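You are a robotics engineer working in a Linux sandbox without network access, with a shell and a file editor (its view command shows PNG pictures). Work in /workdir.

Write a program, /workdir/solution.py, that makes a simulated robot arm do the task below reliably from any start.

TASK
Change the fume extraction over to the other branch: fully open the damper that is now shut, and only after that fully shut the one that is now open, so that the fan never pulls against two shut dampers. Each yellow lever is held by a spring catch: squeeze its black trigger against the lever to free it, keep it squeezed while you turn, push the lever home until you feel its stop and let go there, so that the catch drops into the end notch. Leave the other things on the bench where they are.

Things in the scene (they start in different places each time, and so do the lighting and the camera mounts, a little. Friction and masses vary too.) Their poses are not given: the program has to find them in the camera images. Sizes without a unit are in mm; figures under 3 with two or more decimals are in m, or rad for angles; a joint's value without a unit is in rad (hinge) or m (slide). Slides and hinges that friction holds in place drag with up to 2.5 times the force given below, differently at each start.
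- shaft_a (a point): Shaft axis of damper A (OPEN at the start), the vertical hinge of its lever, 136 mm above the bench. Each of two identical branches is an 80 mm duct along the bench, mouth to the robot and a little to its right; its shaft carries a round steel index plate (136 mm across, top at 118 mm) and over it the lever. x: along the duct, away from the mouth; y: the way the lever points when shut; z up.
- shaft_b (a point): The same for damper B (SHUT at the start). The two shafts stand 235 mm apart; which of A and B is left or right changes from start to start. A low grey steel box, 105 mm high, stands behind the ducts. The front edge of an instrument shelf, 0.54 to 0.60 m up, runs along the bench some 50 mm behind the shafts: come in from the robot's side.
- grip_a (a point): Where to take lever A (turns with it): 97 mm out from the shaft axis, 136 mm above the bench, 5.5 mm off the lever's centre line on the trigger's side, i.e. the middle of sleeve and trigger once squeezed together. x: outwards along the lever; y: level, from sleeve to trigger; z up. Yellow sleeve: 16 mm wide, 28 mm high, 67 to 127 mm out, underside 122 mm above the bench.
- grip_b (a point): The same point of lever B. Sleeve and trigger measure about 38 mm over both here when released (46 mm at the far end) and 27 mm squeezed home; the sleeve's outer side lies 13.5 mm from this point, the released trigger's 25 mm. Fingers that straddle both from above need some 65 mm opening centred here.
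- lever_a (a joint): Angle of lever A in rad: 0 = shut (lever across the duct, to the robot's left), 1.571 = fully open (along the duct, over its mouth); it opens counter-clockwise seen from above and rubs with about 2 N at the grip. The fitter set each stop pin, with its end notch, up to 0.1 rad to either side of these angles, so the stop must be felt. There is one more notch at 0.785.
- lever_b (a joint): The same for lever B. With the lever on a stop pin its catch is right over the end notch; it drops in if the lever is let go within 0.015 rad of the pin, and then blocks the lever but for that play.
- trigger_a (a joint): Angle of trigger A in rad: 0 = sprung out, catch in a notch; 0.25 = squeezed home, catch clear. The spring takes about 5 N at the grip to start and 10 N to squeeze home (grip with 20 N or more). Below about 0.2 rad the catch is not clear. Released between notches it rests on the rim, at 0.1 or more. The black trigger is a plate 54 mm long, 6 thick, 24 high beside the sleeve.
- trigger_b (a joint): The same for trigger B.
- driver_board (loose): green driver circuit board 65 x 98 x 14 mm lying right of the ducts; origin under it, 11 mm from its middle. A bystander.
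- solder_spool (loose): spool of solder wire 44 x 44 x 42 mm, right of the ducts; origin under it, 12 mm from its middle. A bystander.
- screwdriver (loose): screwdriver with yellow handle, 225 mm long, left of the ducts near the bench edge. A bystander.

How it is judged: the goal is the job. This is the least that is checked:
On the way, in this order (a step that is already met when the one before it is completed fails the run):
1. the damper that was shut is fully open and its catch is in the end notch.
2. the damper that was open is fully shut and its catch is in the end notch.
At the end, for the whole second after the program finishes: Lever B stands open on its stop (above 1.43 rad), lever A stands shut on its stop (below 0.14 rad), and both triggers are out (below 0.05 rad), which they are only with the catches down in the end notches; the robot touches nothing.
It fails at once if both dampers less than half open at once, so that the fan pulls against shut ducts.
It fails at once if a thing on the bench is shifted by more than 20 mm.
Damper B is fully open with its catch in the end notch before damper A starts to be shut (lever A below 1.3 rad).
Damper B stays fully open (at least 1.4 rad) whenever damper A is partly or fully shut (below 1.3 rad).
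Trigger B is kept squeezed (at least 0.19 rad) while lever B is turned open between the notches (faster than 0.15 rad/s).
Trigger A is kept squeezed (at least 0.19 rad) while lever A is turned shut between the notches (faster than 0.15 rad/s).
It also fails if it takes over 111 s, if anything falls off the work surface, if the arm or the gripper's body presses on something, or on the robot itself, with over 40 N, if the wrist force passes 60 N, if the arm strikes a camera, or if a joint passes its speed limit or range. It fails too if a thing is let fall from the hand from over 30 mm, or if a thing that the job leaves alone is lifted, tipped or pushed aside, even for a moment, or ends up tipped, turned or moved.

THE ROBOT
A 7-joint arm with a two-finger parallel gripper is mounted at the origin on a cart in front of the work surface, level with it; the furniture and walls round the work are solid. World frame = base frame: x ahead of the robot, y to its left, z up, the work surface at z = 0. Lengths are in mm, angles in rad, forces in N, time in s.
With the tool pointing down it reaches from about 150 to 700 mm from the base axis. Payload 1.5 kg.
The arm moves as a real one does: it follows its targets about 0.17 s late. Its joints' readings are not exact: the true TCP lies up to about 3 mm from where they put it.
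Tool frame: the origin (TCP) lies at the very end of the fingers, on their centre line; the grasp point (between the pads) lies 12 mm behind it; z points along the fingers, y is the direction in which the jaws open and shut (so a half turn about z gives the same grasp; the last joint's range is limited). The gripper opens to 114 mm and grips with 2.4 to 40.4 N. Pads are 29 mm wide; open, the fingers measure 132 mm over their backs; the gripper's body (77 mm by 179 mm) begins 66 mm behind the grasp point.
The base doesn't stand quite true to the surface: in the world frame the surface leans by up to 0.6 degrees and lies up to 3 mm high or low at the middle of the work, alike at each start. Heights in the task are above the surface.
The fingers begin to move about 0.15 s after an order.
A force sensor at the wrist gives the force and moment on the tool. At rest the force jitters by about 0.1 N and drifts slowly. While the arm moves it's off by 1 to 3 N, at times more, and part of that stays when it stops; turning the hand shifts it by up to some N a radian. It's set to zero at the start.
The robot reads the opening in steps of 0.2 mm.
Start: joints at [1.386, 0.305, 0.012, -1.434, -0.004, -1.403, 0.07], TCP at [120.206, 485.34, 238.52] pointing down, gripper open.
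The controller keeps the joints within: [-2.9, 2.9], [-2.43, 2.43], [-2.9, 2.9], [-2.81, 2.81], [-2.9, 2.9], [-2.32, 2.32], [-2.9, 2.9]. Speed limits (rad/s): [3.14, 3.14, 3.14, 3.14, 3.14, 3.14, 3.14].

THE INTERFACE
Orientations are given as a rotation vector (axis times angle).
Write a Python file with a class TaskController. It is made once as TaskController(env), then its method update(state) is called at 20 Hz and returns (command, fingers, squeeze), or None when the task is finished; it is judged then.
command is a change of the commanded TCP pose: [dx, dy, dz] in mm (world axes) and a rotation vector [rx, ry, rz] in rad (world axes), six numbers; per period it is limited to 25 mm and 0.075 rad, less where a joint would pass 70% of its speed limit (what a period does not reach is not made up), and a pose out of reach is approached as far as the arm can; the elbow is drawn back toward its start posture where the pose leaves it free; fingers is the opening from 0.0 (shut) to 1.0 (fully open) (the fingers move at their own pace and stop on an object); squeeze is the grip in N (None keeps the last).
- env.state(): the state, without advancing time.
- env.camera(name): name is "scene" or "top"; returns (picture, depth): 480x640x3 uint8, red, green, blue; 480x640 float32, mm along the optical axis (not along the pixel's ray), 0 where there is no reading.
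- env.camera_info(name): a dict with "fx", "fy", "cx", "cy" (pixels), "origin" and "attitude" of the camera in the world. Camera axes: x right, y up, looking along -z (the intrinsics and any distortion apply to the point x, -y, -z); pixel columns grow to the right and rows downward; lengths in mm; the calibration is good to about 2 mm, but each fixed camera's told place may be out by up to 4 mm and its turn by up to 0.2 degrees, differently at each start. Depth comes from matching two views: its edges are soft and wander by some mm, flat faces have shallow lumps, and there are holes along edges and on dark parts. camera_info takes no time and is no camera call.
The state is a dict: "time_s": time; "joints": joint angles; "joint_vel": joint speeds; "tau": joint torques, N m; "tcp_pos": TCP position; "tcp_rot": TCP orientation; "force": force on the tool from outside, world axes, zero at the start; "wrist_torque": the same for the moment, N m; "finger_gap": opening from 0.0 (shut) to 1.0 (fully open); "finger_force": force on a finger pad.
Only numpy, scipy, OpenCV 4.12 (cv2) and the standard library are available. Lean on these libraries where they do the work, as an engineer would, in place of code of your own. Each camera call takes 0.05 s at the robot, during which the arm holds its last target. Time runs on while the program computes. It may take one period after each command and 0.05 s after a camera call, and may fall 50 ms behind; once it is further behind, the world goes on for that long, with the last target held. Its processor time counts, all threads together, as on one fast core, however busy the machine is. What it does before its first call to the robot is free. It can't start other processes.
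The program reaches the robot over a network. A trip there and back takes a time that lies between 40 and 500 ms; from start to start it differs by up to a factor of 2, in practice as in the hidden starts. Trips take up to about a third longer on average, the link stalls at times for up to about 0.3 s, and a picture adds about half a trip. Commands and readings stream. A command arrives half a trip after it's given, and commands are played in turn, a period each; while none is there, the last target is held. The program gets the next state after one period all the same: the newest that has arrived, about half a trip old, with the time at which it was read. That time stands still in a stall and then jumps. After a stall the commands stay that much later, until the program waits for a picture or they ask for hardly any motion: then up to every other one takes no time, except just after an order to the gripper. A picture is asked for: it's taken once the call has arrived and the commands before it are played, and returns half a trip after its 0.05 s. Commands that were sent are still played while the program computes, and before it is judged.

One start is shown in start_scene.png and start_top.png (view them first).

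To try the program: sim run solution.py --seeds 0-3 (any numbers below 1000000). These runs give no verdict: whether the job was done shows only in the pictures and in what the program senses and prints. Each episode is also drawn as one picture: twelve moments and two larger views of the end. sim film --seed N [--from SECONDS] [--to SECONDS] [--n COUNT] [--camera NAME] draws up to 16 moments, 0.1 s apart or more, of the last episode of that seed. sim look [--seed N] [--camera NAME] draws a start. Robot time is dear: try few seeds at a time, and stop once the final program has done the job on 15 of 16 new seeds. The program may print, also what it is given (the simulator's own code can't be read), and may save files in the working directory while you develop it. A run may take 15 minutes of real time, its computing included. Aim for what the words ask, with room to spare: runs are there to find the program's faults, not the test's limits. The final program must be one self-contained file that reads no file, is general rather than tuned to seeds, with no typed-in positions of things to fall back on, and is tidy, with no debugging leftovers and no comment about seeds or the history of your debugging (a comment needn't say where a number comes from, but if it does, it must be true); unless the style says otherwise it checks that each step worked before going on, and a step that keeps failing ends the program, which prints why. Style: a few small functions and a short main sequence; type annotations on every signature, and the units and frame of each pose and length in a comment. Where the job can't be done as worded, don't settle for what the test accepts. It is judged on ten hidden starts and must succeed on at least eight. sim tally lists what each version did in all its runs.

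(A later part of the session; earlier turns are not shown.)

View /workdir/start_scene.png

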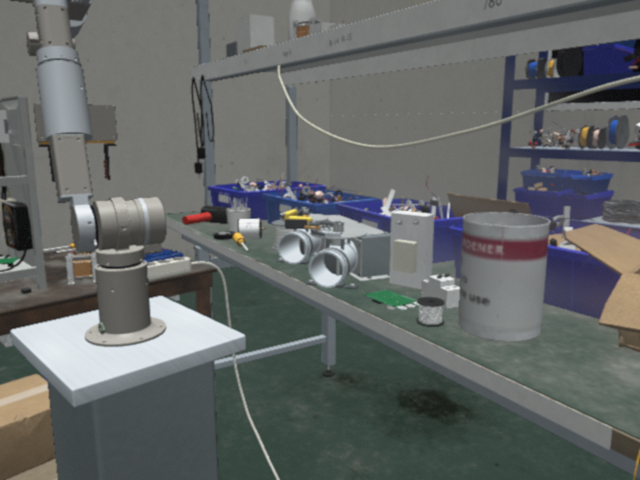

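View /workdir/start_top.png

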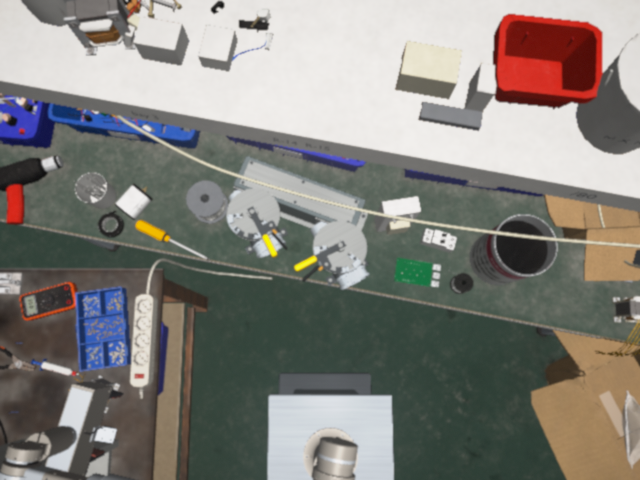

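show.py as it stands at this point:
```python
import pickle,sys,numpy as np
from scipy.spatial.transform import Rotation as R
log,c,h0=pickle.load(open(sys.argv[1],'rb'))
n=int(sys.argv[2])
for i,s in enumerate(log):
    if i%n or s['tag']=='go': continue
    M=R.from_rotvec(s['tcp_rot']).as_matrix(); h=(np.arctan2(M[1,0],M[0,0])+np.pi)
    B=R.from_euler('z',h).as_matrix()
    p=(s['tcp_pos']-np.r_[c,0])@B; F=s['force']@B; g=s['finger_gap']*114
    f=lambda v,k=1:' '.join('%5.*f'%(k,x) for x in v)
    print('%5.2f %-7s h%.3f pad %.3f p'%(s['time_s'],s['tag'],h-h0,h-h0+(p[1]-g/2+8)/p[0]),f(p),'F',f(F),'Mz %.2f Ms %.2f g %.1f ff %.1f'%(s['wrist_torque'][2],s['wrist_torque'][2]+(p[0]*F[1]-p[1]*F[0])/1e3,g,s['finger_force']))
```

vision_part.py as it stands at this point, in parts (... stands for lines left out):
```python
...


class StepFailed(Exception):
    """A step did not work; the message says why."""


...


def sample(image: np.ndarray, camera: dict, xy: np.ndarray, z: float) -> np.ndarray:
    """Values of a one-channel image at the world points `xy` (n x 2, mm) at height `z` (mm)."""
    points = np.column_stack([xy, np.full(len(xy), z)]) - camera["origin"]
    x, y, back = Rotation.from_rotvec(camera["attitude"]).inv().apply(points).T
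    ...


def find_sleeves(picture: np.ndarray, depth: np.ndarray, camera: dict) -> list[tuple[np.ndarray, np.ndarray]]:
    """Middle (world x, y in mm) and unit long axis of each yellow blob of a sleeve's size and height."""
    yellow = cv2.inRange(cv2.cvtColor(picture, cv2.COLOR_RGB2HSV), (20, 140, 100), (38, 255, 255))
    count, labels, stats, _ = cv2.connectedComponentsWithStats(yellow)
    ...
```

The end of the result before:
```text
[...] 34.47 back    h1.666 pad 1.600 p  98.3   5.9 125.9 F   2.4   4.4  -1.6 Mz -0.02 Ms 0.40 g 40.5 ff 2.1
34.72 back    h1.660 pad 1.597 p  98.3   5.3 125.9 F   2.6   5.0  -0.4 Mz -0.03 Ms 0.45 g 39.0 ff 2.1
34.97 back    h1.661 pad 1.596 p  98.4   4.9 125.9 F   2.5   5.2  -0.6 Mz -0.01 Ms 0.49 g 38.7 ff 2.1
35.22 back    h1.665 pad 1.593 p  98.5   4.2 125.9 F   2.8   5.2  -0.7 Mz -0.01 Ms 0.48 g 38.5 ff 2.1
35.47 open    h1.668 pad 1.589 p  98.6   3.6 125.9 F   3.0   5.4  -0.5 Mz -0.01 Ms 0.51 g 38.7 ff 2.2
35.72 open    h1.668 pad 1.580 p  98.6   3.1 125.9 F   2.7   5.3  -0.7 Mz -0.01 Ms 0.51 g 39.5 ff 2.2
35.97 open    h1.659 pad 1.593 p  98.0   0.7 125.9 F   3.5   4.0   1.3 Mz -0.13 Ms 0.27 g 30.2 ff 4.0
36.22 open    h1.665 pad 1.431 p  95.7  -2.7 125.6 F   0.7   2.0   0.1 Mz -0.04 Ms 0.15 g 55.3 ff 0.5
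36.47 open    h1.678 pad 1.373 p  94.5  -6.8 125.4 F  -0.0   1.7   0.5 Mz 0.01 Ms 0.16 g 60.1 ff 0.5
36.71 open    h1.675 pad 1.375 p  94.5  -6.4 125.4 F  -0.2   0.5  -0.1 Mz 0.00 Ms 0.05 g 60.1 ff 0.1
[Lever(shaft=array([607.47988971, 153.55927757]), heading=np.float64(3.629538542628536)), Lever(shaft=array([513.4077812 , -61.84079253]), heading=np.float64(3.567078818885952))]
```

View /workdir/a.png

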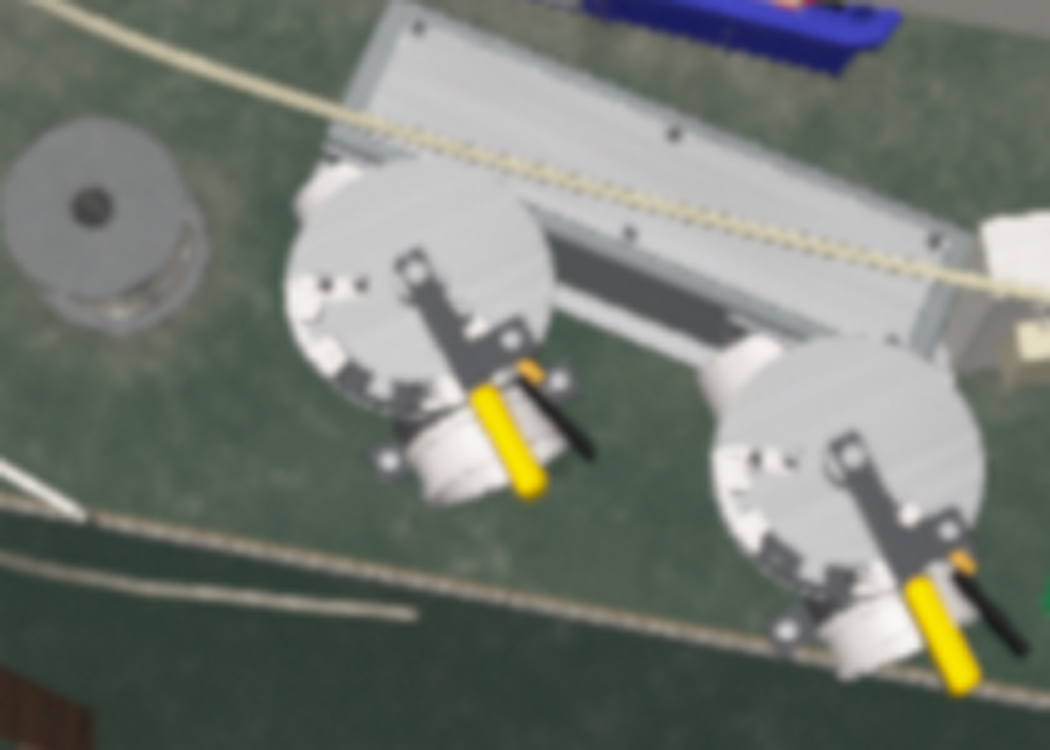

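```bash
cd /workdir; cat > solution.py <<'E'
"""Change the fume extraction over: open the shut damper, then shut the open one.

Lengths are in mm, angles in rad, forces in N, moments in N m, times in s, all in the world
frame. A heading is counter-clockwise from world x, within 0..2 pi. A pose is
[x, y, z, heading] of the TCP: fingers down, jaws across a lever that has this heading.
"Across" is the level direction from a lever's sleeve to its trigger (heading + pi / 2).
"""
from dataclasses import dataclass
from typing import Any, Generator, Optional

import cv2
import numpy as np
from scipy import ndimage, optimize
from scipy.spatial.transform import Rotation

Command = tuple[np.ndarray, float, float]
Steps = Generator[Command, None, Any]

PERIOD = 0.05
ATTEMPTS = 3

# The dampers (mm; heights above the bench).
SHAFT_SPACING = 235.0
SHAFT_TOP_Z = 144.0
SLEEVE_TOP_Z = 150.0
GRIP_RADIUS = 97.0
GRIP_ACROSS = 5.5  # from the lever's centre line to the middle of sleeve and squeezed trigger
SQUEEZED_WIDTH = 27.0  # over sleeve and trigger
RELEASED_WIDTH = 39.0  # the same with the catch in a notch, as a light pinch finds it
LATCHED_WIDTH = 36.0  # with the catch on the rim the pinch finds less than this
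OPENING, SHUTTING = 1, -1  # sign of the lever's turn about world z
MIN_TRAVEL, MAX_TRAVEL = 1.31, 1.85  # rad from stop to stop, with a margin

# The hand (mm; TCP heights in the world).
FULL_GAP = 114.0
STRADDLE_GAP = 70.0
STRADDLE_ACROSS = 13.0  # off the lever's centre line, so that both fingers have the same room
LET_GO_GAP = 56.0
GRIP_Z, HOVER_Z, TRANSIT_Z = 124.0, 165.0, 190.0

# Forces (N), moments about the shaft (N m) and lever speeds (rad/s).
PINCH_FORCE, GRIP_FORCE = 2.4, 35.0
BUMP_FORCE, ABORT_FORCE = 6.0, 40.0
STOP_MOMENT, JAM_MOMENT = 1.1, 2.0
KNEE_SLOPE = 12.0  # N m/rad: steeper than friction's drift, softer than the stop
SWING_SPEED, FEEL_SPEED = 0.3, 0.05


class StepFailed(Exception):
    """A step did not work; the message says why."""


@dataclass
class Lever:
    name: str
    shaft: np.ndarray  # world x, y (mm)
    heading: float  # at the start (rad)


def unit(heading: Any) -> np.ndarray:
    """World x, y of the level unit vector(s) with this heading (rad)."""
    return np.stack([np.cos(heading), np.sin(heading)], axis=-1)


def across(heading: float) -> np.ndarray:
    """Pose change of 1 mm from sleeve to trigger, for a lever with this heading (rad)."""
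    return np.array([-np.sin(heading), np.cos(heading), 0.0, 0.0])


def at_height(pose: np.ndarray, z: float) -> np.ndarray:
    """The pose moved to world height `z` (mm)."""
    return np.array([pose[0], pose[1], z, pose[3]])


# ---------------------------------------------------------------- seeing

def sample(image: np.ndarray, camera: dict, xy: np.ndarray, z: float) -> np.ndarray:
    """Values of a one-channel image at the world points `xy` (n x 2, mm) at height `z` (mm)."""
    points = np.column_stack([xy, np.full(len(xy), z)]) - camera["origin"]
    x, y, back = Rotation.from_rotvec(camera["attitude"]).inv().apply(points).T
    pixels = [camera["cy"] + camera["fy"] * y / back, camera["cx"] - camera["fx"] * x / back]
    return ndimage.map_coordinates(image, pixels, order=1)


def find_sleeves(picture: np.ndarray, depth: np.ndarray, camera: dict) -> list[tuple[np.ndarray, np.ndarray]]:
    """Middle (world x, y in mm) and unit long axis of each yellow blob of a sleeve's size and height."""
    yellow = cv2.inRange(cv2.cvtColor(picture, cv2.COLOR_RGB2HSV), (20, 140, 100), (38, 255, 255))
    _, labels, stats, _ = cv2.connectedComponentsWithStats(yellow)
    origin, sleeves = camera["origin"], []
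    for label in 1 + np.flatnonzero(stats[1:, cv2.CC_STAT_AREA] > 60):
        rows, cols = np.nonzero(labels == label)
        rays = Rotation.from_rotvec(camera["attitude"]).apply(np.column_stack(
            [(cols - camera["cx"]) / camera["fx"], (camera["cy"] - rows) / camera["fy"], -np.ones(len(rows))]))
        heights = (origin[2] + rays[:, 2] * depth[rows, cols])[depth[rows, cols] > 0]
        xy = origin[:2] + rays[:, :2] * (SLEEVE_TOP_Z - origin[2]) / rays[:, 2:]
        variances, axes = np.linalg.eigh(np.cov(xy.T))
        width, length = np.sqrt(12 * np.abs(variances))
        if 45 < length < 75 and 10 < width < 28 and len(heights) > 10 and abs(np.median(heights) - SLEEVE_TOP_Z) < 30:
            sleeves.append((xy.mean(axis=0), axes[:, 1]))
    return sleeves


def fit_lever(picture: np.ndarray, camera: dict, middle: np.ndarray, axis: np.ndarray) -> tuple[np.ndarray, float]:
    """Shaft (world x, y in mm) and heading, from the bright shaft end in the dark bar and the sleeve's top."""
    red, green, blue = np.moveaxis(picture.astype(np.float32), -1, 0)
    ring = unit(np.linspace(0, 2 * np.pi, 16, endpoint=False))

    def dullness(centre: np.ndarray) -> float:
        around, inside = (sample(blue, camera, centre + r * ring, SHAFT_TOP_Z).mean() for r in (7.5, 2.0))
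        return around - inside

    guess = middle + GRIP_RADIUS * axis * np.sign(axis[0])  # both levers point to the robot's side
    shaft = optimize.brute(dullness, [(c - 7, c + 7) for c in guess], Ns=8)
    patch = middle + np.mgrid[-40:41, -20:21].reshape(2, -1).T @ np.array([axis, [-axis[1], axis[0]]])
    yellowness = sample(np.minimum(red, green) - blue, camera, patch, SLEEVE_TOP_Z)
    x, y = np.average(patch, axis=0, weights=np.clip(yellowness / yellowness.max() - 0.6, 0, 0.2)) - shaft
    return shaft, np.arctan2(y, x) % (2 * np.pi)


def find_levers(env: Any) -> tuple[Lever, Lever]:
    """The shut lever B and the open lever A, a quarter turn further counter-clockwise."""
    camera = env.camera_info("top")
    for _ in range(ATTEMPTS):
        picture, depth = env.camera("top")
        fits = [fit_lever(picture, camera, *sleeve) for sleeve in find_sleeves(picture, depth, camera)]
        for b in fits:
            for a in fits:
                if abs(np.linalg.norm(a[0] - b[0]) - SHAFT_SPACING) < 6 and MIN_TRAVEL < a[1] - b[1] < MAX_TRAVEL:
                    return Lever("B", *b), Lever("A", *a)
    raise StepFailed("the top camera does not show one shut and one open lever")


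# ---------------------------------------------------------------- moving

class Arm:
    """The newest readings, and the targets that the commands sent so far add up to."""

    def __init__(self, state: dict) -> None:
        self.gap_target, self.squeeze = FULL_GAP, GRIP_FORCE
        self.read(state)
        self.zero()

    def read(self, state: dict) -> None:
        self.state = state
        self.attitude = Rotation.from_rotvec(state["tcp_rot"])
        x, y, _ = self.attitude.apply([-1.0, 0.0, 0.0])
        self.pose = np.append(state["tcp_pos"], np.arctan2(y, x) % (2 * np.pi))
        self.gap = state["finger_gap"] * FULL_GAP
        self.force = np.asarray(state["force"])

    def zero(self) -> None:
        """Take the present reading for the target: right only while the arm is free and at rest."""
        self.target, self.attitude_target = self.pose, self.attitude

    def step(self, pose: np.ndarray) -> Command:
        """The command that takes the target to `pose` in one period."""
        attitude = Rotation.from_euler("xz", [np.pi, pose[3] - np.pi])
        change = np.append(pose[:3] - self.target[:3], (attitude * self.attitude_target.inv()).as_rotvec())
        self.target, self.attitude_target = pose, attitude
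        return change, self.gap_target / FULL_GAP, self.squeeze

    def move(self, pose: np.ndarray, seconds: float = 0.5) -> Steps:
        """Ease to `pose` in a straight line, taking `seconds` or as much longer as the way needs."""
        start, change = self.target, pose - self.target
        seconds = max(seconds, np.linalg.norm(change[:3]) / 150, abs(change[3]) / 0.8)
        for phase in np.linspace(0, np.pi, round(seconds / PERIOD) + 1)[1:]:
            yield self.step(start + change * (1 - np.cos(phase)) / 2)

    def settle(self, seconds: float = 1.1) -> Steps:
        """Hold the target until the readings, which come late, show the hand and fingers at rest."""
        start = since = self.state["time_s"]
        last = np.append(self.pose[:3], self.gap)
        while (now := self.state["time_s"]) < start + seconds or now < since + 0.25:
            if now > start + 5:
                raise StepFailed("the hand does not come to rest")
            if np.abs(np.append(self.pose[:3], self.gap) - last).max() > 1.0:
                since, last = now, np.append(self.pose[:3], self.gap)
            yield self.step(self.target)

    def moment_about(self, shaft: np.ndarray) -> float:
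        """Outside moment on the hand (N m) about the vertical through `shaft` (world x, y in mm)."""
        x, y = (self.pose[:2] - shaft) / 1000
        return self.state["wrist_torque"][2] + x * self.force[1] - y * self.force[0]


def lower(arm: Arm) -> Steps:
    """Sink slowly to the grip height; returns 0, or the side (+1 trigger, -1 sleeve) of a finger that lands."""
    force, torque = arm.force, np.asarray(arm.state["wrist_torque"])
    for z in np.arange(arm.target[2], GRIP_Z - 16, -0.6):  # the tail of this waits for the late readings
        yield arm.step(at_height(arm.target, max(z, GRIP_Z)))
        if arm.force[2] - force[2] > BUMP_FORCE:
            return 1 if (arm.state["wrist_torque"] - torque)[:2] @ unit(arm.pose[3]) > 0 else -1
    return 0


def straddle(arm: Arm, lever: Lever) -> Steps:
    """Come in from the robot's side and lower the open fingers round sleeve and trigger."""
    hover = np.append(lever.shaft + GRIP_RADIUS * unit(lever.heading), [HOVER_Z, lever.heading])
    hover += STRADDLE_ACROSS * across(lever.heading)
    arm.gap_target = STRADDLE_GAP
    yield from arm.move(at_height(hover - [40, 0, 0, 0], TRANSIT_Z), 2.0)
    yield from arm.settle(1.5)
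    arm.zero()
    for _ in range(ATTEMPTS):
        yield from arm.move(hover, 1.0)
        yield from arm.settle(0.6)
        side = yield from lower(arm)
        if side == 0:
            return
        yield from arm.move(hover)
        hover = hover + 6 * side * across(lever.heading)
    raise StepFailed(f"a finger keeps landing on something at lever {lever.name}")


def pinch(arm: Arm) -> Steps:
    """Shut the fingers too gently to free the catch, until a pad touches."""
    arm.gap_target, arm.squeeze = 0.0, PINCH_FORCE
    yield from arm.settle(1.4)


def find_grip(arm: Arm) -> Steps:
    """Feel for the straddled lever; returns the pose in the middle of sleeve and trigger once squeezed."""
    side, force = across(arm.target[3]), arm.force
    yield from pinch(arm)
    on_trigger = (arm.force - force) @ side[:3] > 0
    sleeve = arm.gap / 2 - RELEASED_WIDTH if on_trigger else -arm.gap / 2  # its outer side, across from the TCP
    return arm.target + side * ((arm.pose - arm.target) @ side + sleeve + SQUEEZED_WIDTH / 2)


def squeeze(arm: Arm, lever: Lever, grip: np.ndarray) -> Steps:
    """Squeeze the trigger home while the hand moves to the pose `grip`."""
    arm.gap_target = 0.0
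    start = arm.target
    for share in np.linspace(0, 1, 13)[1:]:
        arm.squeeze = PINCH_FORCE + share ** 2 * (GRIP_FORCE - PINCH_FORCE)
        yield arm.step(start + share * (grip - start))
    yield from arm.settle(0.9)
    if abs(arm.gap - SQUEEZED_WIDTH) > 2:
        raise StepFailed(f"trigger {lever.name} is not squeezed home: the fingers stand at {arm.gap:.1f} mm")


def turn_step(arm: Arm, lever: Lever, speed: float) -> Command:
    """One period of turning at `speed` (rad/s).

    The shaft is known only to some mm, so the radius and the hand's twist against it give way
    to those that the lever forces on the hand.
    """
    def polar(pose: np.ndarray) -> np.ndarray:
        x, y = pose[:2] - lever.shaft
        bearing = np.arctan2(y, x) % (2 * np.pi)
        return np.array([bearing, np.hypot(x, y), pose[3] - bearing])

    if arm.gap > SQUEEZED_WIDTH + 2:
        raise StepFailed(f"trigger {lever.name} came loose while turning")
    target = polar(arm.target)
    bearing, radius, twist = target + [speed * PERIOD, *(0.1 * (polar(arm.pose) - target)[1:])]
    return arm.step(np.append(lever.shaft + radius * unit(bearing), [GRIP_Z, bearing + twist]))


def swing(arm: Arm, lever: Lever, heading: float) -> Steps:
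    """Turn the squeezed lever to `heading` (rad), speeding up and slowing down gently."""
    start = arm.target[3]
    sense = np.sign(heading - start)
    while (left := sense * (heading - arm.target[3])) > 0:
        if abs(arm.moment_about(lever.shaft)) > JAM_MOMENT:
            raise StepFailed(f"lever {lever.name} jams before its stop")
        speed = min(SWING_SPEED, FEEL_SPEED + 2 * min(left, abs(arm.target[3] - start)))
        yield turn_step(arm, lever, sense * speed)


def feel_stop(arm: Arm, lever: Lever, sense: int) -> Steps:
    """Push on slowly until the stop resists; returns the pose at which the lever first met it.

    The stop gives like a spring, so that pose is the knee in the curve of resistance over angle.
    """
    poses, resistances = [], []
    while len(poses) < 3 or min(resistances[-3:]) < STOP_MOMENT:
        if sense * (arm.pose[3] - lever.heading) > MAX_TRAVEL:
            raise StepFailed(f"lever {lever.name} meets no stop")
        yield turn_step(arm, lever, sense * FEEL_SPEED)
        poses.append(arm.pose)
        resistances.append(-sense * arm.moment_about(lever.shaft))
    angles = sense * np.array(poses)[:, 3]
    return at_height(poses[np.argmax(KNEE_SLOPE * angles - resistances)], GRIP_Z)


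def let_go(arm: Arm, stop: np.ndarray) -> Steps:
    """Ease the lever back onto its pin at the pose `stop`, then open with the sleeve's pad standing still."""
    yield from arm.move(stop)
    yield from arm.settle(0.6)
    for gap in np.linspace(SQUEEZED_WIDTH, RELEASED_WIDTH + 8, 30):
        arm.gap_target = gap
        yield arm.step(stop + across(stop[3]) * (min(gap, RELEASED_WIDTH + 2) - SQUEEZED_WIDTH) / 2)


def feel_width(arm: Arm, stop: np.ndarray) -> Steps:
    """Touch the released trigger; returns how far (mm) it stands from the sleeve's outer side at `stop`."""
    side = across(stop[3])
    yield from arm.move(stop + 2 * side)  # off the middle, so that the trigger's pad is the one to touch
    yield from pinch(arm)
    return (arm.pose - stop) @ side + (arm.gap + SQUEEZED_WIDTH) / 2


def leave(arm: Arm, stop: np.ndarray) -> Steps:
    """Open the fingers clear of the lever that stands at the pose `stop`, and rise to the robot's side."""
    arm.gap_target = LET_GO_GAP
    yield from arm.move(stop + across(stop[3]) * (STRADDLE_ACROSS - GRIP_ACROSS))
    yield from arm.settle(0.8)
    yield from arm.move(at_height(arm.target, HOVER_Z), 1.0)
    yield from arm.move(at_height(arm.target - [40, 0, 0, 0], TRANSIT_Z), 0.7)


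def throw_lever(arm: Arm, lever: Lever, sense: int) -> Steps:
    """Take a lever from one end notch to the other, turning in the given sense."""
    yield from straddle(arm, lever)
    grip = yield from find_grip(arm)
    for _ in range(ATTEMPTS):
        yield from squeeze(arm, lever, grip)
        yield from swing(arm, lever, lever.heading + sense * MIN_TRAVEL)
        grip = yield from feel_stop(arm, lever, sense)
        yield from let_go(arm, grip)
        width = yield from feel_width(arm, grip)
        travel = sense * (grip[3] - lever.heading)
        latched = width > LATCHED_WIDTH and travel > MIN_TRAVEL
        print(f"lever {lever.name}: stop after {travel:.3f} rad, trigger out to {width:.1f} mm, "
              f"{'latched' if latched else 'not latched'}")
        if latched:
            yield from leave(arm, grip)
            return
    yield from leave(arm, grip)
    raise StepFailed(f"the catch of lever {lever.name} does not drop into its end notch")


def change_over(env: Any, arm: Arm) -> Steps:
    """The whole job."""
    shut_lever, open_lever = find_levers(env)
    yield from throw_lever(arm, shut_lever, OPENING)
    yield from throw_lever(arm, open_lever, SHUTTING)
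    yield from arm.move(arm.target - [150, 0, 0, 0], 1.5)
    yield from arm.settle()
    print("done: damper B is open and damper A is shut")


class TaskController:
    def __init__(self, env: Any) -> None:
        self.arm = Arm(env.state())
        self.steps = change_over(env, self.arm)

    def update(self, state: dict) -> Optional[Command]:
        self.arm.read(state)
        try:
            if np.linalg.norm(self.arm.force) > ABORT_FORCE:
                raise StepFailed(f"the force at the wrist passed {ABORT_FORCE:.0f} N")
            return next(self.steps, None)
        except StepFailed as reason:
            print(f"stopped: {reason}")
            return None
E
cat > devtail.py <<'E'

import pickle, os
_TC=TaskController
_fl=find_levers
_L=[]
def find_levers(env):
    r=_fl(env); _L[:]=r
    for l in r: l.shaft=l.shaft+np.array(OFFSET)
    return r
class TaskController(_TC):
    def __init__(s,env):
        super().__init__(env); s.log=[]; s.env=env
    def update(s,st):
        c=super().update(st)
        g=s.steps; names=[]
        while g is not None and g.gi_frame is not None: names.append(g.__name__); g=g.gi_yieldfrom
        s.log.append(dict(st,tag='/'.join(n[:6] for n in names[2:]),pose=s.arm.pose,target=s.arm.target,lever=int(s.steps.gi_frame is None or (s.steps.gi_yieldfrom is not None and s.steps.gi_yieldfrom.gi_frame.f_locals.get('sense')!=1))))
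        if c is None:
            n='/workdir/logs/%.0f_%.0f.pkl'%tuple(_L[0].shaft); print(n)
            pickle.dump((s.log,[(l.shaft,l.heading) for l in _L],s.env.camera('top'),s.env.camera_info('top')),open(n,'wb'))
        return c
E
cat > show.py <<'E'
import pickle,sys,numpy as np
from scipy.spatial.transform import Rotation as R
log,L,*_=pickle.load(open(sys.argv[1],'rb'))
n=int(sys.argv[2])
for i,s in enumerate(log):
    if s['tag']=='stradd/move' or i%(n*3 if s['tag'] in('swing','stradd/lower') else n): continue
    c,h0=L[s['lever']];h=s['pose'][3]
    B=R.from_euler('z',h).as_matrix()
    p=(s['tcp_pos']-np.r_[c,0])@B; F=s['force']@B; g=s['finger_gap']*114; e=s['pose']-s['target']
    f=lambda v,k=1:' '.join('%.*f'%(k,x) for x in v)
    print('%.1f %s h%.3f pad%.3f p'%(s['time_s'],s['tag'],h-h0,h-h0+(p[1]-g/2+8)/p[0]),f(p),'e',f(e[:3]@B),'%.3f F'%e[3],f(F,0),'Mz%.2f Ms%.2f g%.1f'%(s['wrist_torque'][2],s['wrist_torque'][2]+(p[0]*F[1]-p[1]*F[0])/1e3,g))
E
mk(){ (cat solution.py; echo "OFFSET=($1)"; cat devtail.py) > dev.py; }; mk 0,0; rm logs/*; sim run dev.py --seeds 0; python3 show.py logs/*.pkl 6
```

```text
seed 0: ran (75.4 s)
  peaks (forces smoothed over 0.04 s; joint_speed as a share of its limit): {'wrist_N': 25.19, 'joint_speed': 0.21}
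  printed:
    lever B: stop after 1.619 rad, trigger out to 36.6 mm, latched
    lever A: stop after 1.659 rad, trigger out to 37.4 mm, latched
    done: damper B is open and damper A is shut
    /workdir/logs/607_154.pkl
seed 0 drawn, picture: /workdir/pics/film_16_0.png
1 run
3.8 stradd/settle h0.101 pad0.241 p 134.4 45.9 195.9 e 15.3 8.8 5.9 0.101 F -2 1 0 Mz-0.02 Ms0.13 g70.1
4.1 stradd/settle h0.005 pad0.185 p 113.9 47.5 193.4 e -1.1 -0.7 3.4 0.005 F -2 1 0 Mz-0.02 Ms0.11 g70.1
4.4 stradd/settle h-0.003 pad0.159 p 114.4 45.6 190.8 e -0.3 -3.5 0.8 -0.003 F -1 1 -0 Mz-0.02 Ms0.13 g70.1
4.7 stradd/settle h-0.002 pad0.149 p 114.5 44.4 191.5 e -0.2 -4.7 1.5 -0.002 F -2 1 -0 Mz-0.02 Ms0.14 g70.1
5.0 stradd/settle h-0.004 pad0.159 p 113.3 45.5 192.1 e -1.3 -3.8 2.1 -0.004 F -1 0 -0 Mz-0.02 Ms0.10 g70.1
6.2 stradd/settle h-0.003 pad0.045 p 105.8 32.1 180.4 e 8.9 18.8 15.4 -0.003 F -1 1 0 Mz-0.02 Ms0.13 g70.1
6.5 stradd/settle h-0.001 pad-0.093 p 99.2 17.9 168.5 e 2.2 4.8 3.5 -0.001 F -1 1 0 Mz-0.02 Ms0.10 g70.1
6.8 stradd/settle h0.001 pad-0.152 p 97.2 12.2 165.1 e 0.2 -0.7 0.1 0.001 F -1 1 0 Mz-0.02 Ms0.06 g70.1
7.7 stradd/lower h0.000 pad-0.140 p 97.1 13.4 163.7 e 0.1 0.5 7.1 0.000 F -1 1 -0 Mz-0.01 Ms0.05 g70.1
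8.6 stradd/lower h0.000 pad-0.144 p 97.1 13.0 154.4 e 0.1 0.0 8.6 0.000 F -1 0 0 Mz-0.02 Ms0.04 g70.1
9.5 stradd/lower h0.000 pad-0.143 p 97.1 13.2 142.5 e 0.1 0.2 7.5 0.000 F -2 1 0 Mz-0.02 Ms0.06 g70.1
10.4 stradd/lower h0.000 pad-0.144 p 97.1 13.1 131.7 e 0.1 0.1 7.5 0.000 F -2 1 0 Mz-0.02 Ms0.07 g70.1
11.3 stradd/lower h0.000 pad-0.144 p 97.1 13.1 123.9 e 0.1 0.1 -0.1 0.000 F -1 1 0 Mz-0.02 Ms0.05 g70.1
11.9 find_g/pinch/settle h0.000 pad-0.143 p 97.1 13.1 123.4 e 0.1 0.1 -0.6 0.000 F -1 1 0 Mz-0.02 Ms0.07 g70.1
12.2 find_g/pinch/settle h0.000 pad-0.143 p 97.1 13.1 123.3 e 0.1 0.2 -0.7 0.000 F -1 1 -0 Mz-0.02 Ms0.06 g70.1
12.5 find_g/pinch/settle h0.000 pad-0.060 p 97.1 13.2 123.1 e 0.1 0.2 -0.9 0.000 F -1 0 0 Mz-0.02 Ms0.05 g54.1
12.8 find_g/pinch/settle h0.006 pad0.021 p 97.4 14.0 122.9 e 0.3 1.6 -1.1 0.006 F -1 3 2 Mz0.03 Ms0.35 g41.1
13.1 find_g/pinch/settle h0.002 pad0.022 p 97.3 14.0 122.9 e 0.3 1.2 -1.1 0.002 F -1 4 1 Mz0.03 Ms0.40 g40.2
13.4 squeez h0.000 pad0.021 p 97.3 13.8 123.1 e 0.3 3.0 -0.9 0.000 F -1 4 -0 Mz0.02 Ms0.46 g39.7
13.7 squeez h-0.002 pad0.021 p 97.4 12.7 123.2 e 0.4 3.8 -0.8 -0.002 F -1 2 -3 Mz-0.02 Ms0.21 g37.0
14.0 squeez/settle h0.007 pad0.026 p 97.2 7.4 123.4 e 0.2 -0.7 -0.6 0.007 F -2 -6 -12 Mz0.18 Ms-0.38 g27.0
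14.3 squeez/settle h0.007 pad0.028 p 97.2 7.3 123.4 e 0.2 -0.7 -0.6 0.007 F -2 -4 -11 Mz0.18 Ms-0.19 g26.6
14.6 squeez/settle h0.006 pad0.029 p 97.2 7.5 123.4 e 0.2 -0.7 -0.6 0.006 F -2 -4 -12 Mz0.29 Ms-0.11 g26.5
14.9 swing h0.006 pad0.029 p 97.2 7.5 123.5 e 0.3 -2.7 -0.5 -0.021 F -2 -4 -12 Mz0.33 Ms-0.07 g26.5
15.8 swing h0.063 pad0.084 p 97.4 7.3 123.4 e 3.0 -17.2 -0.6 -0.178 F -2 -5 -9 Mz-0.05 Ms-0.49 g26.5
16.7 swing h0.318 pad0.338 p 98.1 7.2 123.5 e 3.6 -18.9 -0.5 -0.195 F -2 -4 -11 Mz-0.08 Ms-0.45 g26.5
17.6 swing h0.591 pad0.607 p 98.8 6.8 123.6 e 3.6 -19.2 -0.4 -0.196 F -3 -4 -12 Mz-0.13 Ms-0.51 g26.5
18.5 swing h0.862 pad0.872 p 99.4 6.2 123.6 e 3.6 -19.8 -0.4 -0.200 F -4 -3 -12 Mz-0.20 Ms-0.46 g26.5
19.4 swing h1.134 pad1.137 p 99.8 5.5 123.5 e 2.2 -15.3 -0.5 -0.151 F -5 -2 -13 Mz-0.29 Ms-0.45 g26.5
20.0 feel_s h1.276 pad1.273 p 99.9 5.0 123.4 e 0.5 -5.5 -0.6 -0.052 F -6 -0 -13 Mz-0.41 Ms-0.42 g26.6
20.3 feel_s h1.305 pad1.301 p 99.9 4.9 123.4 e 0.4 -4.3 -0.6 -0.040 F -7 -1 -14 Mz-0.37 Ms-0.45 g26.6
20.6 feel_s h1.323 pad1.319 p 99.9 4.9 123.4 e 0.3 -4.0 -0.6 -0.039 F -8 -1 -15 Mz-0.37 Ms-0.45 g26.6
20.9 feel_s h1.339 pad1.334 p 100.0 4.8 123.4 e 0.3 -4.0 -0.6 -0.038 F -9 -1 -17 Mz-0.40 Ms-0.46 g26.6
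21.2 feel_s h1.354 pad1.349 p 100.0 4.8 123.5 e 0.3 -4.0 -0.5 -0.039 F -11 -1 -18 Mz-0.43 Ms-0.46 g26.6
21.5 feel_s h1.369 pad1.363 p 100.0 4.7 123.5 e 0.3 -4.1 -0.5 -0.040 F -12 -1 -19 Mz-0.46 Ms-0.48 g26.6
21.8 feel_s h1.384 pad1.377 p 100.0 4.6 123.5 e 0.3 -4.1 -0.5 -0.040 F -13 -1 -21 Mz-0.49 Ms-0.49 g26.6
22.1 feel_s h1.399 pad1.392 p 100.0 4.6 123.5 e 0.3 -4.2 -0.5 -0.041 F -12 -0 -21 Mz-0.50 Ms-0.45 g26.6
22.4 feel_s h1.415 pad1.407 p 100.0 4.5 123.5 e 0.3 -4.2 -0.5 -0.041 F -12 -0 -21 Mz-0.52 Ms-0.50 g26.6
22.7 feel_s h1.429 pad1.421 p 100.0 4.4 123.5 e 0.3 -4.3 -0.5 -0.042 F -12 0 -21 Mz-0.54 Ms-0.47 g26.6
23.0 feel_s h1.445 pad1.435 p 100.0 4.4 123.5 e 0.3 -4.3 -0.5 -0.042 F -11 0 -21 Mz-0.56 Ms-0.46 g26.6
23.3 feel_s h1.459 pad1.449 p 100.0 4.3 123.5 e 0.3 -4.5 -0.5 -0.044 F -11 1 -21 Mz-0.59 Ms-0.46 g26.6
23.6 feel_s h1.475 pad1.463 p 100.0 4.2 123.5 e 0.3 -4.6 -0.5 -0.044 F -11 1 -21 Mz-0.63 Ms-0.46 g26.6
23.9 feel_s h1.490 pad1.477 p 100.0 4.1 123.5 e 0.3 -4.6 -0.5 -0.045 F -11 1 -21 Mz-0.65 Ms-0.47 g26.6
24.2 feel_s h1.505 pad1.493 p 100.0 4.1 123.5 e 0.3 -4.6 -0.5 -0.045 F -11 1 -21 Mz-0.65 Ms-0.47 g26.6
24.5 feel_s h1.521 pad1.507 p 100.0 4.0 123.5 e 0.3 -4.6 -0.5 -0.045 F -11 2 -20 Mz-0.67 Ms-0.45 g26.6
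24.8 feel_s h1.536 pad1.522 p 100.0 3.9 123.4 e 0.3 -4.7 -0.6 -0.046 F -11 2 -20 Mz-0.68 Ms-0.47 g26.6
25.1 feel_s h1.551 pad1.537 p 100.0 3.9 123.4 e 0.3 -4.7 -0.6 -0.046 F -11 2 -20 Mz-0.70 Ms-0.47 g26.6
25.4 feel_s h1.566 pad1.551 p 100.0 3.8 123.4 e 0.3 -4.7 -0.6 -0.047 F -11 2 -20 Mz-0.71 Ms-0.48 g26.6
25.7 feel_s h1.582 pad1.566 p 100.0 3.7 123.4 e 0.3 -4.8 -0.6 -0.047 F -11 2 -20 Mz-0.73 Ms-0.47 g26.6
26.0 feel_s h1.597 pad1.580 p 100.0 3.7 123.4 e 0.3 -4.8 -0.6 -0.047 F -11 2 -20 Mz-0.74 Ms-0.48 g26.6
26.3 feel_s h1.612 pad1.595 p 100.0 3.6 123.4 e 0.3 -4.9 -0.6 -0.048 F -11 2 -20 Mz-0.76 Ms-0.47 g26.6
26.6 feel_s h1.624 pad1.605 p 100.0 3.4 123.4 e 0.3 -5.3 -0.6 -0.051 F -10 2 -20 Mz-0.84 Ms-0.57 g26.6
26.9 feel_s h1.636 pad1.614 p 100.0 3.2 123.4 e 0.4 -6.0 -0.6 -0.057 F -10 2 -20 Mz-1.00 Ms-0.80 g26.6
27.2 feel_s h1.647 pad1.623 p 100.0 2.9 123.3 e 0.4 -6.6 -0.7 -0.062 F -9 1 -20 Mz-1.15 Ms-1.01 g26.6
27.5 let_go/move h1.655 pad1.628 p 100.0 2.7 123.3 e 0.4 -7.0 -0.7 -0.067 F -9 1 -20 Mz-1.25 Ms-1.15 g26.6
27.8 let_go/move h1.665 pad1.635 p 100.0 2.4 123.3 e 0.0 1.4 -0.7 0.024 F -9 0 -19 Mz-1.38 Ms-1.36 g26.8
28.1 let_go/settle h1.677 pad1.644 p 100.0 2.0 123.3 e -0.0 4.3 -0.7 0.058 F -9 -1 -19 Mz-1.53 Ms-1.57 g26.8
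28.4 let_go/settle h1.670 pad1.646 p 100.0 2.9 123.3 e -0.0 4.5 -0.7 0.051 F -9 2 -22 Mz-1.03 Ms-0.84 g26.6
28.7 let_go/settle h1.628 pad1.617 p 100.0 4.1 123.4 e -0.0 1.4 -0.6 0.009 F -9 4 -22 Mz-0.22 Ms0.17 g26.5
29.0 let_go h1.624 pad1.613 p 100.0 4.2 123.4 e -0.0 0.7 -0.6 0.004 F -9 3 -22 Mz-0.13 Ms0.25 g26.5
29.2 let_go h1.623 pad1.613 p 100.0 4.2 123.4 e -0.0 -1.4 -0.6 0.004 F -9 3 -22 Mz-0.13 Ms0.23 g26.5
29.6 let_go h1.625 pad1.611 p 100.3 4.2 123.8 e 0.3 -3.2 -0.2 0.006 F -7 2 -17 Mz-0.04 Ms0.18 g27.3
29.9 let_go h1.636 pad1.608 p 101.3 4.9 124.9 e 1.2 -3.6 0.9 0.017 F -5 2 -9 Mz0.04 Ms0.28 g31.4
30.1 let_go h1.624 pad1.608 p 101.7 8.0 125.9 e 1.7 -2.1 1.9 0.005 F -2 2 -7 Mz0.08 Ms0.28 g35.3
30.5 feel_w/move h1.620 pad1.608 p 101.4 10.6 125.7 e 1.5 0.6 1.7 0.000 F -0 1 -2 Mz0.13 Ms0.22 g39.7
30.8 feel_w/move h1.617 pad1.607 p 101.0 11.9 125.4 e 1.1 5.6 1.4 -0.002 F 1 1 1 Mz0.02 Ms0.15 g41.7
31.1 feel_w/pinch/settle h1.618 pad1.565 p 99.3 9.6 124.4 e -0.6 3.9 0.4 -0.001 F -0 1 0 Mz-0.01 Ms0.05 g45.6
31.4 feel_w/pinch/settle h1.620 pad1.549 p 98.7 8.6 124.2 e -1.3 3.1 0.2 0.001 F -0 1 0 Mz-0.01 Ms0.05 g47.0
31.7 feel_w/pinch/settle h1.618 pad1.555 p 98.8 8.9 122.8 e -1.2 3.2 -1.2 -0.001 F -2 2 0 Mz0.04 Ms0.25 g46.1
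32.0 feel_w/pinch/settle h1.619 pad1.591 p 99.5 8.6 123.0 e -0.4 3.1 -1.0 0.000 F -3 4 -3 Mz0.09 Ms0.53 g38.8
32.3 feel_w/pinch/settle h1.620 pad1.579 p 99.9 7.3 123.2 e -0.1 1.8 -0.8 0.001 F -4 5 -4 Mz0.11 Ms0.61 g38.7
32.6 leave/move h1.620 pad1.579 p 99.9 7.3 123.2 e -0.1 -1.8 -0.8 0.001 F -4 5 -4 Mz0.10 Ms0.60 g38.7
32.9 leave/settle h1.620 pad1.579 p 99.9 7.3 123.2 e -0.1 -3.7 -0.8 0.000 F -4 5 -4 Mz0.11 Ms0.64 g38.7
33.2 leave/settle h1.621 pad1.440 p 101.5 1.4 123.2 e 1.5 -9.4 -0.8 0.002 F -1 1 0 Mz-0.01 Ms0.04 g55.6
33.5 leave/settle h1.621 pad1.503 p 100.5 8.1 124.7 e 0.5 -2.7 0.7 0.002 F -0 0 0 Mz-0.00 Ms0.03 g56.0
33.8 leave/settle h1.620 pad1.519 p 99.8 9.9 125.2 e -0.2 -1.0 1.2 0.001 F -0 0 -0 Mz-0.00 Ms0.03 g56.0
34.1 leave/settle h1.619 pad1.528 p 100.1 10.9 124.1 e 0.1 -0.2 0.1 0.000 F -0 0 0 Mz-0.01 Ms0.04 g56.0
34.4 leave/move h1.619 pad1.530 p 100.1 11.0 123.9 e 0.1 -0.0 -8.5 0.000 F -0 0 0 Mz-0.00 Ms0.04 g56.0
34.7 leave/move h1.619 pad1.530 p 100.1 11.0 123.9 e 0.1 -0.0 -26.9 0.000 F -0 0 0 Mz-0.01 Ms0.03 g56.0
35.0 leave/move h1.619 pad1.532 p 100.5 11.2 128.2 e 0.6 0.1 -35.8 -0.000 F -0 1 -1 Mz-0.01 Ms0.07 g56.0
35.3 leave/move h1.618 pad1.539 p 100.4 12.0 147.8 e -6.2 4.5 -22.0 -0.001 F -0 1 0 Mz-0.01 Ms0.07 g56.0
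35.6 leave/move h1.619 pad1.531 p 100.0 11.1 162.5 e -28.3 15.9 -22.8 0.000 F -0 1 0 Mz-0.01 Ms0.07 g56.0
38.0 stradd/settle h0.007 pad-0.424 p 113.6 -22.0 190.1 e -19.8 -17.5 0.1 0.007 F -1 1 0 Mz-0.01 Ms0.07 g70.1
38.3 stradd/settle h-0.000 pad-0.251 p 131.5 -6.0 190.0 e -2.0 -2.5 -0.0 -0.000 F -0 1 -0 Mz-0.00 Ms0.06 g70.1
38.6 stradd/settle h-0.001 pad-0.230 p 133.7 -3.6 189.9 e 0.3 -0.2 -0.1 -0.001 F -1 0 0 Mz-0.01 Ms0.03 g70.1
38.9 stradd/settle h0.004 pad-0.238 p 132.7 -5.1 189.9 e -0.7 -1.1 -0.1 0.004 F -0 0 0 Mz-0.01 Ms0.04 g70.1
39.2 stradd/settle h0.001 pad-0.232 p 133.3 -4.1 189.9 e -0.1 -0.4 -0.1 0.001 F -0 0 0 Mz-0.01 Ms0.01 g70.1
40.4 stradd/settle h0.000 pad-0.199 p 117.9 3.5 178.8 e 20.9 -9.5 13.8 0.000 F -0 0 0 Mz-0.01 Ms0.02 g70.1
40.7 stradd/settle h0.000 pad-0.160 p 102.3 10.7 168.5 e 5.3 -2.3 3.5 0.000 F -0 1 -0 Mz-0.01 Ms0.06 g70.1
41.0 stradd/settle h-0.000 pad-0.142 p 96.5 13.4 165.1 e -0.5 0.4 0.1 -0.000 F -0 0 0 Mz-0.01 Ms0.03 g70.1
41.9 stradd/lower h-0.000 pad-0.139 p 96.0 13.7 164.5 e -1.0 0.7 9.1 -0.000 F -0 0 0 Mz-0.01 Ms0.03 g70.1
42.8 stradd/lower h-0.000 pad-0.144 p 97.0 13.1 152.4 e 0.0 0.1 7.8 -0.000 F -0 1 0 Mz-0.01 Ms0.04 g70.1
43.7 stradd/lower h-0.000 pad-0.144 p 97.0 13.1 141.4 e 0.0 0.1 7.6 -0.000 F -0 1 0 Mz-0.00 Ms0.06 g70.1
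44.6 stradd/lower h-0.000 pad-0.144 p 97.0 13.1 131.4 e 0.0 0.1 7.4 -0.000 F -0 0 0 Mz-0.01 Ms0.03 g70.1
45.5 stradd/lower h-0.000 pad-0.144 p 97.0 13.1 124.0 e -0.0 0.1 0.0 -0.000 F -0 0 0 Mz-0.01 Ms0.03 g70.1
46.1 find_g/pinch/settle h-0.000 pad-0.144 p 97.0 13.1 123.9 e 0.0 0.0 -0.1 -0.000 F -0 0 -0 Mz-0.01 Ms0.03 g70.1
46.4 find_g/pinch/settle h-0.000 pad-0.144 p 97.0 13.1 123.9 e 0.0 0.0 -0.1 -0.000 F -0 1 0 Mz-0.01 Ms0.04 g70.1
46.7 find_g/pinch/settle h-0.000 pad-0.019 p 97.0 13.1 123.9 e 0.0 0.0 -0.1 -0.000 F -0 0 0 Mz-0.00 Ms0.05 g45.8
47.0 find_g/pinch/settle h0.001 pad0.010 p 97.1 13.4 123.9 e 0.1 0.5 -0.1 0.001 F -0 1 0 Mz0.07 Ms0.15 g41.1
47.3 squeez h0.000 pad0.010 p 97.1 13.5 123.9 e 0.1 1.3 -0.1 0.000 F -0 1 0 Mz0.09 Ms0.18 g41.1
47.6 squeez h-0.000 pad0.010 p 97.1 13.5 123.8 e 0.1 3.5 -0.2 -0.000 F -0 1 0 Mz0.11 Ms0.19 g41.1
47.9 squeez/settle h-0.002 pad0.010 p 97.2 11.1 123.7 e 0.2 2.3 -0.3 -0.002 F -1 -0 3 Mz0.03 Ms0.03 g35.6
48.2 squeez/settle h0.013 pad0.018 p 97.1 5.7 123.7 e 0.0 -1.5 -0.3 0.013 F 0 -3 6 Mz0.44 Ms0.14 g26.5
48.5 squeez/settle h0.011 pad0.017 p 97.1 5.8 123.7 e 0.0 -1.6 -0.3 0.011 F 0 -1 5 Mz0.53 Ms0.40 g26.5
49.1 swing h0.011 pad0.017 p 97.1 5.8 123.7 e -0.1 0.3 -0.3 0.015 F 0 -1 5 Mz0.54 Ms0.42 g26.5
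50.0 swing h-0.016 pad-0.009 p 97.1 5.9 123.8 e -0.2 8.9 -0.2 0.092 F 0 -1 4 Mz0.51 Ms0.41 g26.5
50.7 swing h-0.142 pad-0.131 p 97.0 6.3 123.9 e 1.2 23.0 -0.1 0.236 F -1 -1 3 Mz0.49 Ms0.42 g26.5
51.8 swing h-0.431 pad-0.413 p 96.7 7.0 124.1 e 0.7 21.8 0.1 0.222 F -0 0 2 Mz0.43 Ms0.44 g26.5
52.7 swing h-0.710 pad-0.685 p 96.2 7.6 124.2 e 0.5 21.5 0.2 0.220 F -3 -0 0 Mz0.44 Ms0.43 g26.5
53.6 swing h-0.981 pad-0.950 p 95.5 8.2 124.2 e 0.3 21.8 0.2 0.225 F -3 -0 -1 Mz0.49 Ms0.47 g26.5
54.5 feel_s h-1.241 pad-1.207 p 94.8 8.5 124.2 e -0.7 7.5 0.2 0.078 F -2 -1 -1 Mz0.51 Ms0.42 g26.5
54.8 feel_s h-1.290 pad-1.255 p 94.7 8.5 124.2 e -0.5 4.4 0.2 0.045 F -1 -1 -1 Mz0.55 Ms0.42 g26.5
55.1 feel_s h-1.312 pad-1.278 p 94.6 8.4 124.2 e -0.4 3.6 0.2 0.038 F -2 -0 -0 Mz0.48 Ms0.46 g26.5
55.4 feel_s h-1.328 pad-1.294 p 94.6 8.4 124.2 e -0.4 3.6 0.2 0.038 F -2 -1 0 Mz0.46 Ms0.41 g26.5
55.7 feel_s h-1.343 pad-1.309 p 94.5 8.5 124.2 e -0.3 3.6 0.2 0.037 F -2 -1 0 Mz0.46 Ms0.42 g26.5
56.0 feel_s h-1.359 pad-1.325 p 94.5 8.5 124.1 e -0.3 3.5 0.1 0.037 F -2 -0 1 Mz0.47 Ms0.46 g26.5
56.3 feel_s h-1.374 pad-1.340 p 94.5 8.5 124.1 e -0.3 3.4 0.1 0.036 F -2 -1 1 Mz0.47 Ms0.44 g26.5
56.6 feel_s h-1.390 pad-1.356 p 94.4 8.5 124.1 e -0.3 3.4 0.1 0.036 F -2 -1 2 Mz0.47 Ms0.42 g26.5
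56.9 feel_s h-1.405 pad-1.370 p 94.4 8.5 124.1 e -0.3 3.4 0.1 0.036 F -2 -0 2 Mz0.47 Ms0.45 g26.5
57.2 feel_s h-1.420 pad-1.385 p 94.3 8.5 124.1 e -0.3 3.4 0.1 0.036 F -2 -1 2 Mz0.46 Ms0.42 g26.5
57.5 feel_s h-1.435 pad-1.400 p 94.3 8.5 124.1 e -0.3 3.4 0.1 0.036 F -2 -1 2 Mz0.47 Ms0.41 g26.5
57.8 feel_s h-1.450 pad-1.415 p 94.3 8.5 124.1 e -0.3 3.4 0.1 0.036 F -2 -1 2 Mz0.47 Ms0.43 g26.5
58.1 feel_s h-1.465 pad-1.430 p 94.2 8.5 124.1 e -0.3 3.5 0.1 0.036 F -2 -1 3 Mz0.47 Ms0.42 g26.5
58.4 feel_s h-1.480 pad-1.446 p 94.2 8.5 124.0 e -0.3 3.4 0.0 0.036 F -2 -1 3 Mz0.48 Ms0.43 g26.5
58.7 feel_s h-1.495 pad-1.461 p 94.1 8.5 124.0 e -0.3 3.4 0.0 0.036 F -2 -1 3 Mz0.48 Ms0.42 g26.5
59.0 feel_s h-1.510 pad-1.475 p 94.1 8.5 124.0 e -0.3 3.5 0.0 0.037 F -2 -1 3 Mz0.48 Ms0.42 g26.5
59.3 feel_s h-1.525 pad-1.491 p 94.1 8.5 124.0 e -0.3 3.4 0.0 0.036 F -3 -1 3 Mz0.49 Ms0.43 g26.5
59.6 feel_s h-1.540 pad-1.505 p 94.0 8.5 124.0 e -0.3 3.5 0.0 0.037 F -3 -1 3 Mz0.50 Ms0.43 g26.5
59.9 feel_s h-1.556 pad-1.521 p 94.0 8.5 124.0 e -0.3 3.4 0.0 0.036 F -3 -1 2 Mz0.50 Ms0.40 g26.5
60.2 feel_s h-1.570 pad-1.535 p 93.9 8.5 124.0 e -0.3 3.4 -0.0 0.037 F -3 -2 2 Mz0.50 Ms0.38 g26.5
60.5 feel_s h-1.586 pad-1.551 p 93.9 8.5 124.0 e -0.3 3.4 -0.0 0.036 F -3 -1 2 Mz0.52 Ms0.44 g26.5
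60.8 feel_s h-1.601 pad-1.566 p 93.8 8.5 124.0 e -0.3 3.4 -0.0 0.036 F -3 -1 2 Mz0.52 Ms0.44 g26.5
61.1 feel_s h-1.616 pad-1.581 p 93.8 8.5 124.0 e -0.3 3.4 -0.0 0.036 F -4 -1 2 Mz0.53 Ms0.43 g26.5
61.4 feel_s h-1.631 pad-1.595 p 93.8 8.5 124.0 e -0.3 3.4 -0.0 0.037 F -4 -2 2 Mz0.54 Ms0.40 g26.5
61.7 feel_s h-1.646 pad-1.611 p 93.7 8.5 124.0 e -0.3 3.4 -0.0 0.036 F -4 -2 2 Mz0.55 Ms0.41 g26.5
62.0 feel_s h-1.659 pad-1.622 p 93.7 8.7 124.0 e -0.3 3.7 -0.0 0.039 F -3 -1 2 Mz0.65 Ms0.55 g26.5
62.3 feel_s h-1.672 pad-1.633 p 93.7 8.9 123.9 e -0.3 4.1 -0.1 0.041 F -4 -0 2 Mz0.82 Ms0.83 g26.5
62.6 feel_s h-1.683 pad-1.642 p 93.6 9.1 124.0 e -0.3 4.7 -0.0 0.047 F -4 0 2 Mz1.00 Ms1.08 g26.5
62.9 let_go/move h-1.696 pad-1.653 p 93.6 9.2 123.9 e -0.2 2.8 -0.1 0.026 F -4 2 3 Mz1.09 Ms1.32 g26.5
63.2 let_go/move h-1.706 pad-1.659 p 93.6 9.6 123.9 e 0.4 -3.3 -0.1 -0.045 F -3 6 6 Mz1.33 Ms1.88 g26.5
63.5 let_go/settle h-1.710 pad-1.661 p 93.5 9.9 123.9 e 0.4 -3.5 -0.1 -0.051 F -3 8 7 Mz1.54 Ms2.32 g26.6
63.8 let_go/settle h-1.695 pad-1.659 p 93.6 8.6 123.9 e 0.3 -3.5 -0.1 -0.037 F -2 4 7 Mz0.49 Ms0.84 g26.5
64.1 let_go h-1.682 pad-1.649 p 93.7 8.4 123.9 e 0.3 -3.9 -0.1 -0.024 F -2 2 7 Mz0.22 Ms0.46 g26.5
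64.4 let_go h-1.682 pad-1.648 p 93.7 8.4 123.9 e 0.3 -5.9 -0.1 -0.023 F -2 3 7 Mz0.21 Ms0.45 g26.5
64.7 let_go h-1.689 pad-1.651 p 93.8 10.3 123.8 e 0.6 -6.7 -0.2 -0.031 F -1 4 7 Mz0.11 Ms0.47 g29.3
65.0 let_go h-1.691 pad-1.650 p 93.8 12.6 123.8 e 0.7 -6.1 -0.2 -0.033 F -1 4 7 Mz0.07 Ms0.43 g33.4
65.3 let_go h-1.677 pad-1.639 p 93.9 14.4 122.4 e 0.5 -3.0 -1.6 -0.018 F -2 2 1 Mz0.08 Ms0.32 g37.7
65.6 feel_w/move h-1.665 pad-1.644 p 93.9 14.9 123.5 e 0.3 1.1 -0.5 -0.007 F -2 0 0 Mz-0.00 Ms0.06 g41.7
65.9 feel_w/pinch/settle h-1.657 pad-1.664 p 95.7 14.2 124.2 e 2.0 3.8 0.2 0.002 F -2 0 0 Mz-0.02 Ms0.04 g45.8
66.2 feel_w/pinch/settle h-1.656 pad-1.663 p 95.2 14.8 124.2 e 1.5 4.4 0.2 0.002 F -2 0 0 Mz-0.02 Ms0.05 g47.0
66.5 feel_w/pinch/settle h-1.659 pad-1.692 p 93.3 12.5 124.8 e -0.4 1.8 0.8 -0.001 F -1 0 0 Mz-0.02 Ms0.02 g47.0
66.8 feel_w/pinch/settle h-1.659 pad-1.632 p 93.5 14.1 124.0 e -0.2 3.4 0.0 -0.000 F -1 5 3 Mz0.02 Ms0.51 g39.2
67.1 feel_w/pinch/settle h-1.659 pad-1.655 p 93.6 12.4 124.0 e -0.1 1.8 0.0 -0.000 F -0 5 4 Mz0.02 Ms0.50 g40.2
67.4 feel_w/pinch/settle h-1.659 pad-1.665 p 93.6 12.0 124.0 e -0.1 1.3 0.0 -0.000 F -0 5 5 Mz0.02 Ms0.52 g41.2
67.7 leave/move h-1.659 pad-1.666 p 93.6 12.0 124.0 e -0.1 -2.3 0.0 -0.000 F -1 5 5 Mz0.02 Ms0.50 g41.2
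68.0 leave/settle h-1.659 pad-1.666 p 93.6 12.0 124.0 e -0.1 -4.2 0.0 -0.000 F -1 5 5 Mz0.02 Ms0.52 g41.2
68.3 leave/settle h-1.660 pad-1.785 p 93.5 8.2 123.5 e -0.2 -8.1 -0.5 -0.001 F -1 0 0 Mz-0.02 Ms0.03 g55.8
68.5 leave/settle h-1.657 pad-1.713 p 94.5 14.7 123.4 e 0.7 -1.3 -0.6 0.001 F -2 0 0 Mz-0.02 Ms0.04 g56.0
68.9 leave/settle h-1.659 pad-1.701 p 93.7 16.0 124.0 e 0.0 -0.1 0.0 0.000 F -1 0 0 Mz-0.02 Ms0.04 g56.0
69.2 leave/move h-1.659 pad-1.699 p 93.6 16.2 124.0 e -0.1 0.0 -8.4 -0.000 F -1 0 -0 Mz-0.02 Ms0.04 g56.0
69.5 leave/move h-1.659 pad-1.699 p 93.6 16.2 124.0 e -0.1 0.1 -26.8 -0.000 F -1 0 0 Mz-0.02 Ms0.03 g56.0
69.8 leave/move h-1.659 pad-1.677 p 94.0 18.3 129.3 e 0.3 2.1 -34.7 -0.000 F -1 0 0 Mz-0.02 Ms0.02 g56.0
70.0 leave/move h-1.660 pad-1.693 p 93.2 16.9 146.7 e -3.0 -6.5 -23.0 -0.001 F -1 0 0 Mz-0.02 Ms0.01 g56.0
70.4 leave/move h-1.659 pad-1.699 p 93.4 16.3 162.3 e -11.0 -30.6 -23.0 -0.001 F -1 1 0 Mz-0.02 Ms0.06 g56.0
70.7  h-1.660 pad-1.680 p 94.2 18.1 170.1 e -13.3 -37.5 -19.9 -0.001 F -2 0 -0 Mz-0.02 Ms0.05 g56.0
71.0  h-1.659 pad-1.436 p 103.1 42.9 183.7 e -12.0 -34.4 -6.3 -0.000 F -2 1 -0 Mz-0.02 Ms0.12 g56.0
71.2  h-1.659 pad-1.340 p 107.1 54.1 189.8 e -22.1 -63.2 -0.2 -0.000 F -2 0 0 Mz-0.02 Ms0.10 g56.0
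71.6  h-1.659 pad-1.193 p 113.6 73.0 190.0 e -30.5 -87.1 -0.0 -0.000 F -2 0 -0 Mz-0.02 Ms0.13 g56.0
71.9  h-1.659 pad-0.944 p 126.8 110.7 190.4 e -27.6 -78.7 0.4 -0.000 F -2 1 0 Mz-0.02 Ms0.28 g56.0
72.2  h-1.659 pad-0.708 p 141.9 155.0 190.7 e -14.6 -40.6 0.7 -0.001 F -1 1 0 Mz-0.02 Ms0.28 g56.0
72.5  h-1.666 pad-0.546 p 149.7 187.7 190.4 e -5.5 -8.9 0.4 -0.008 F -2 0 -0 Mz-0.02 Ms0.32 g56.0
72.8  h-1.657 pad-0.545 p 157.0 194.7 190.1 e 0.1 -0.5 0.1 0.001 F -1 0 0 Mz-0.02 Ms0.32 g56.0
73.1  h-1.657 pad-0.544 p 157.2 195.0 190.0 e 0.3 -0.2 -0.0 0.001 F -1 0 0 Mz-0.02 Ms0.26 g56.0
```

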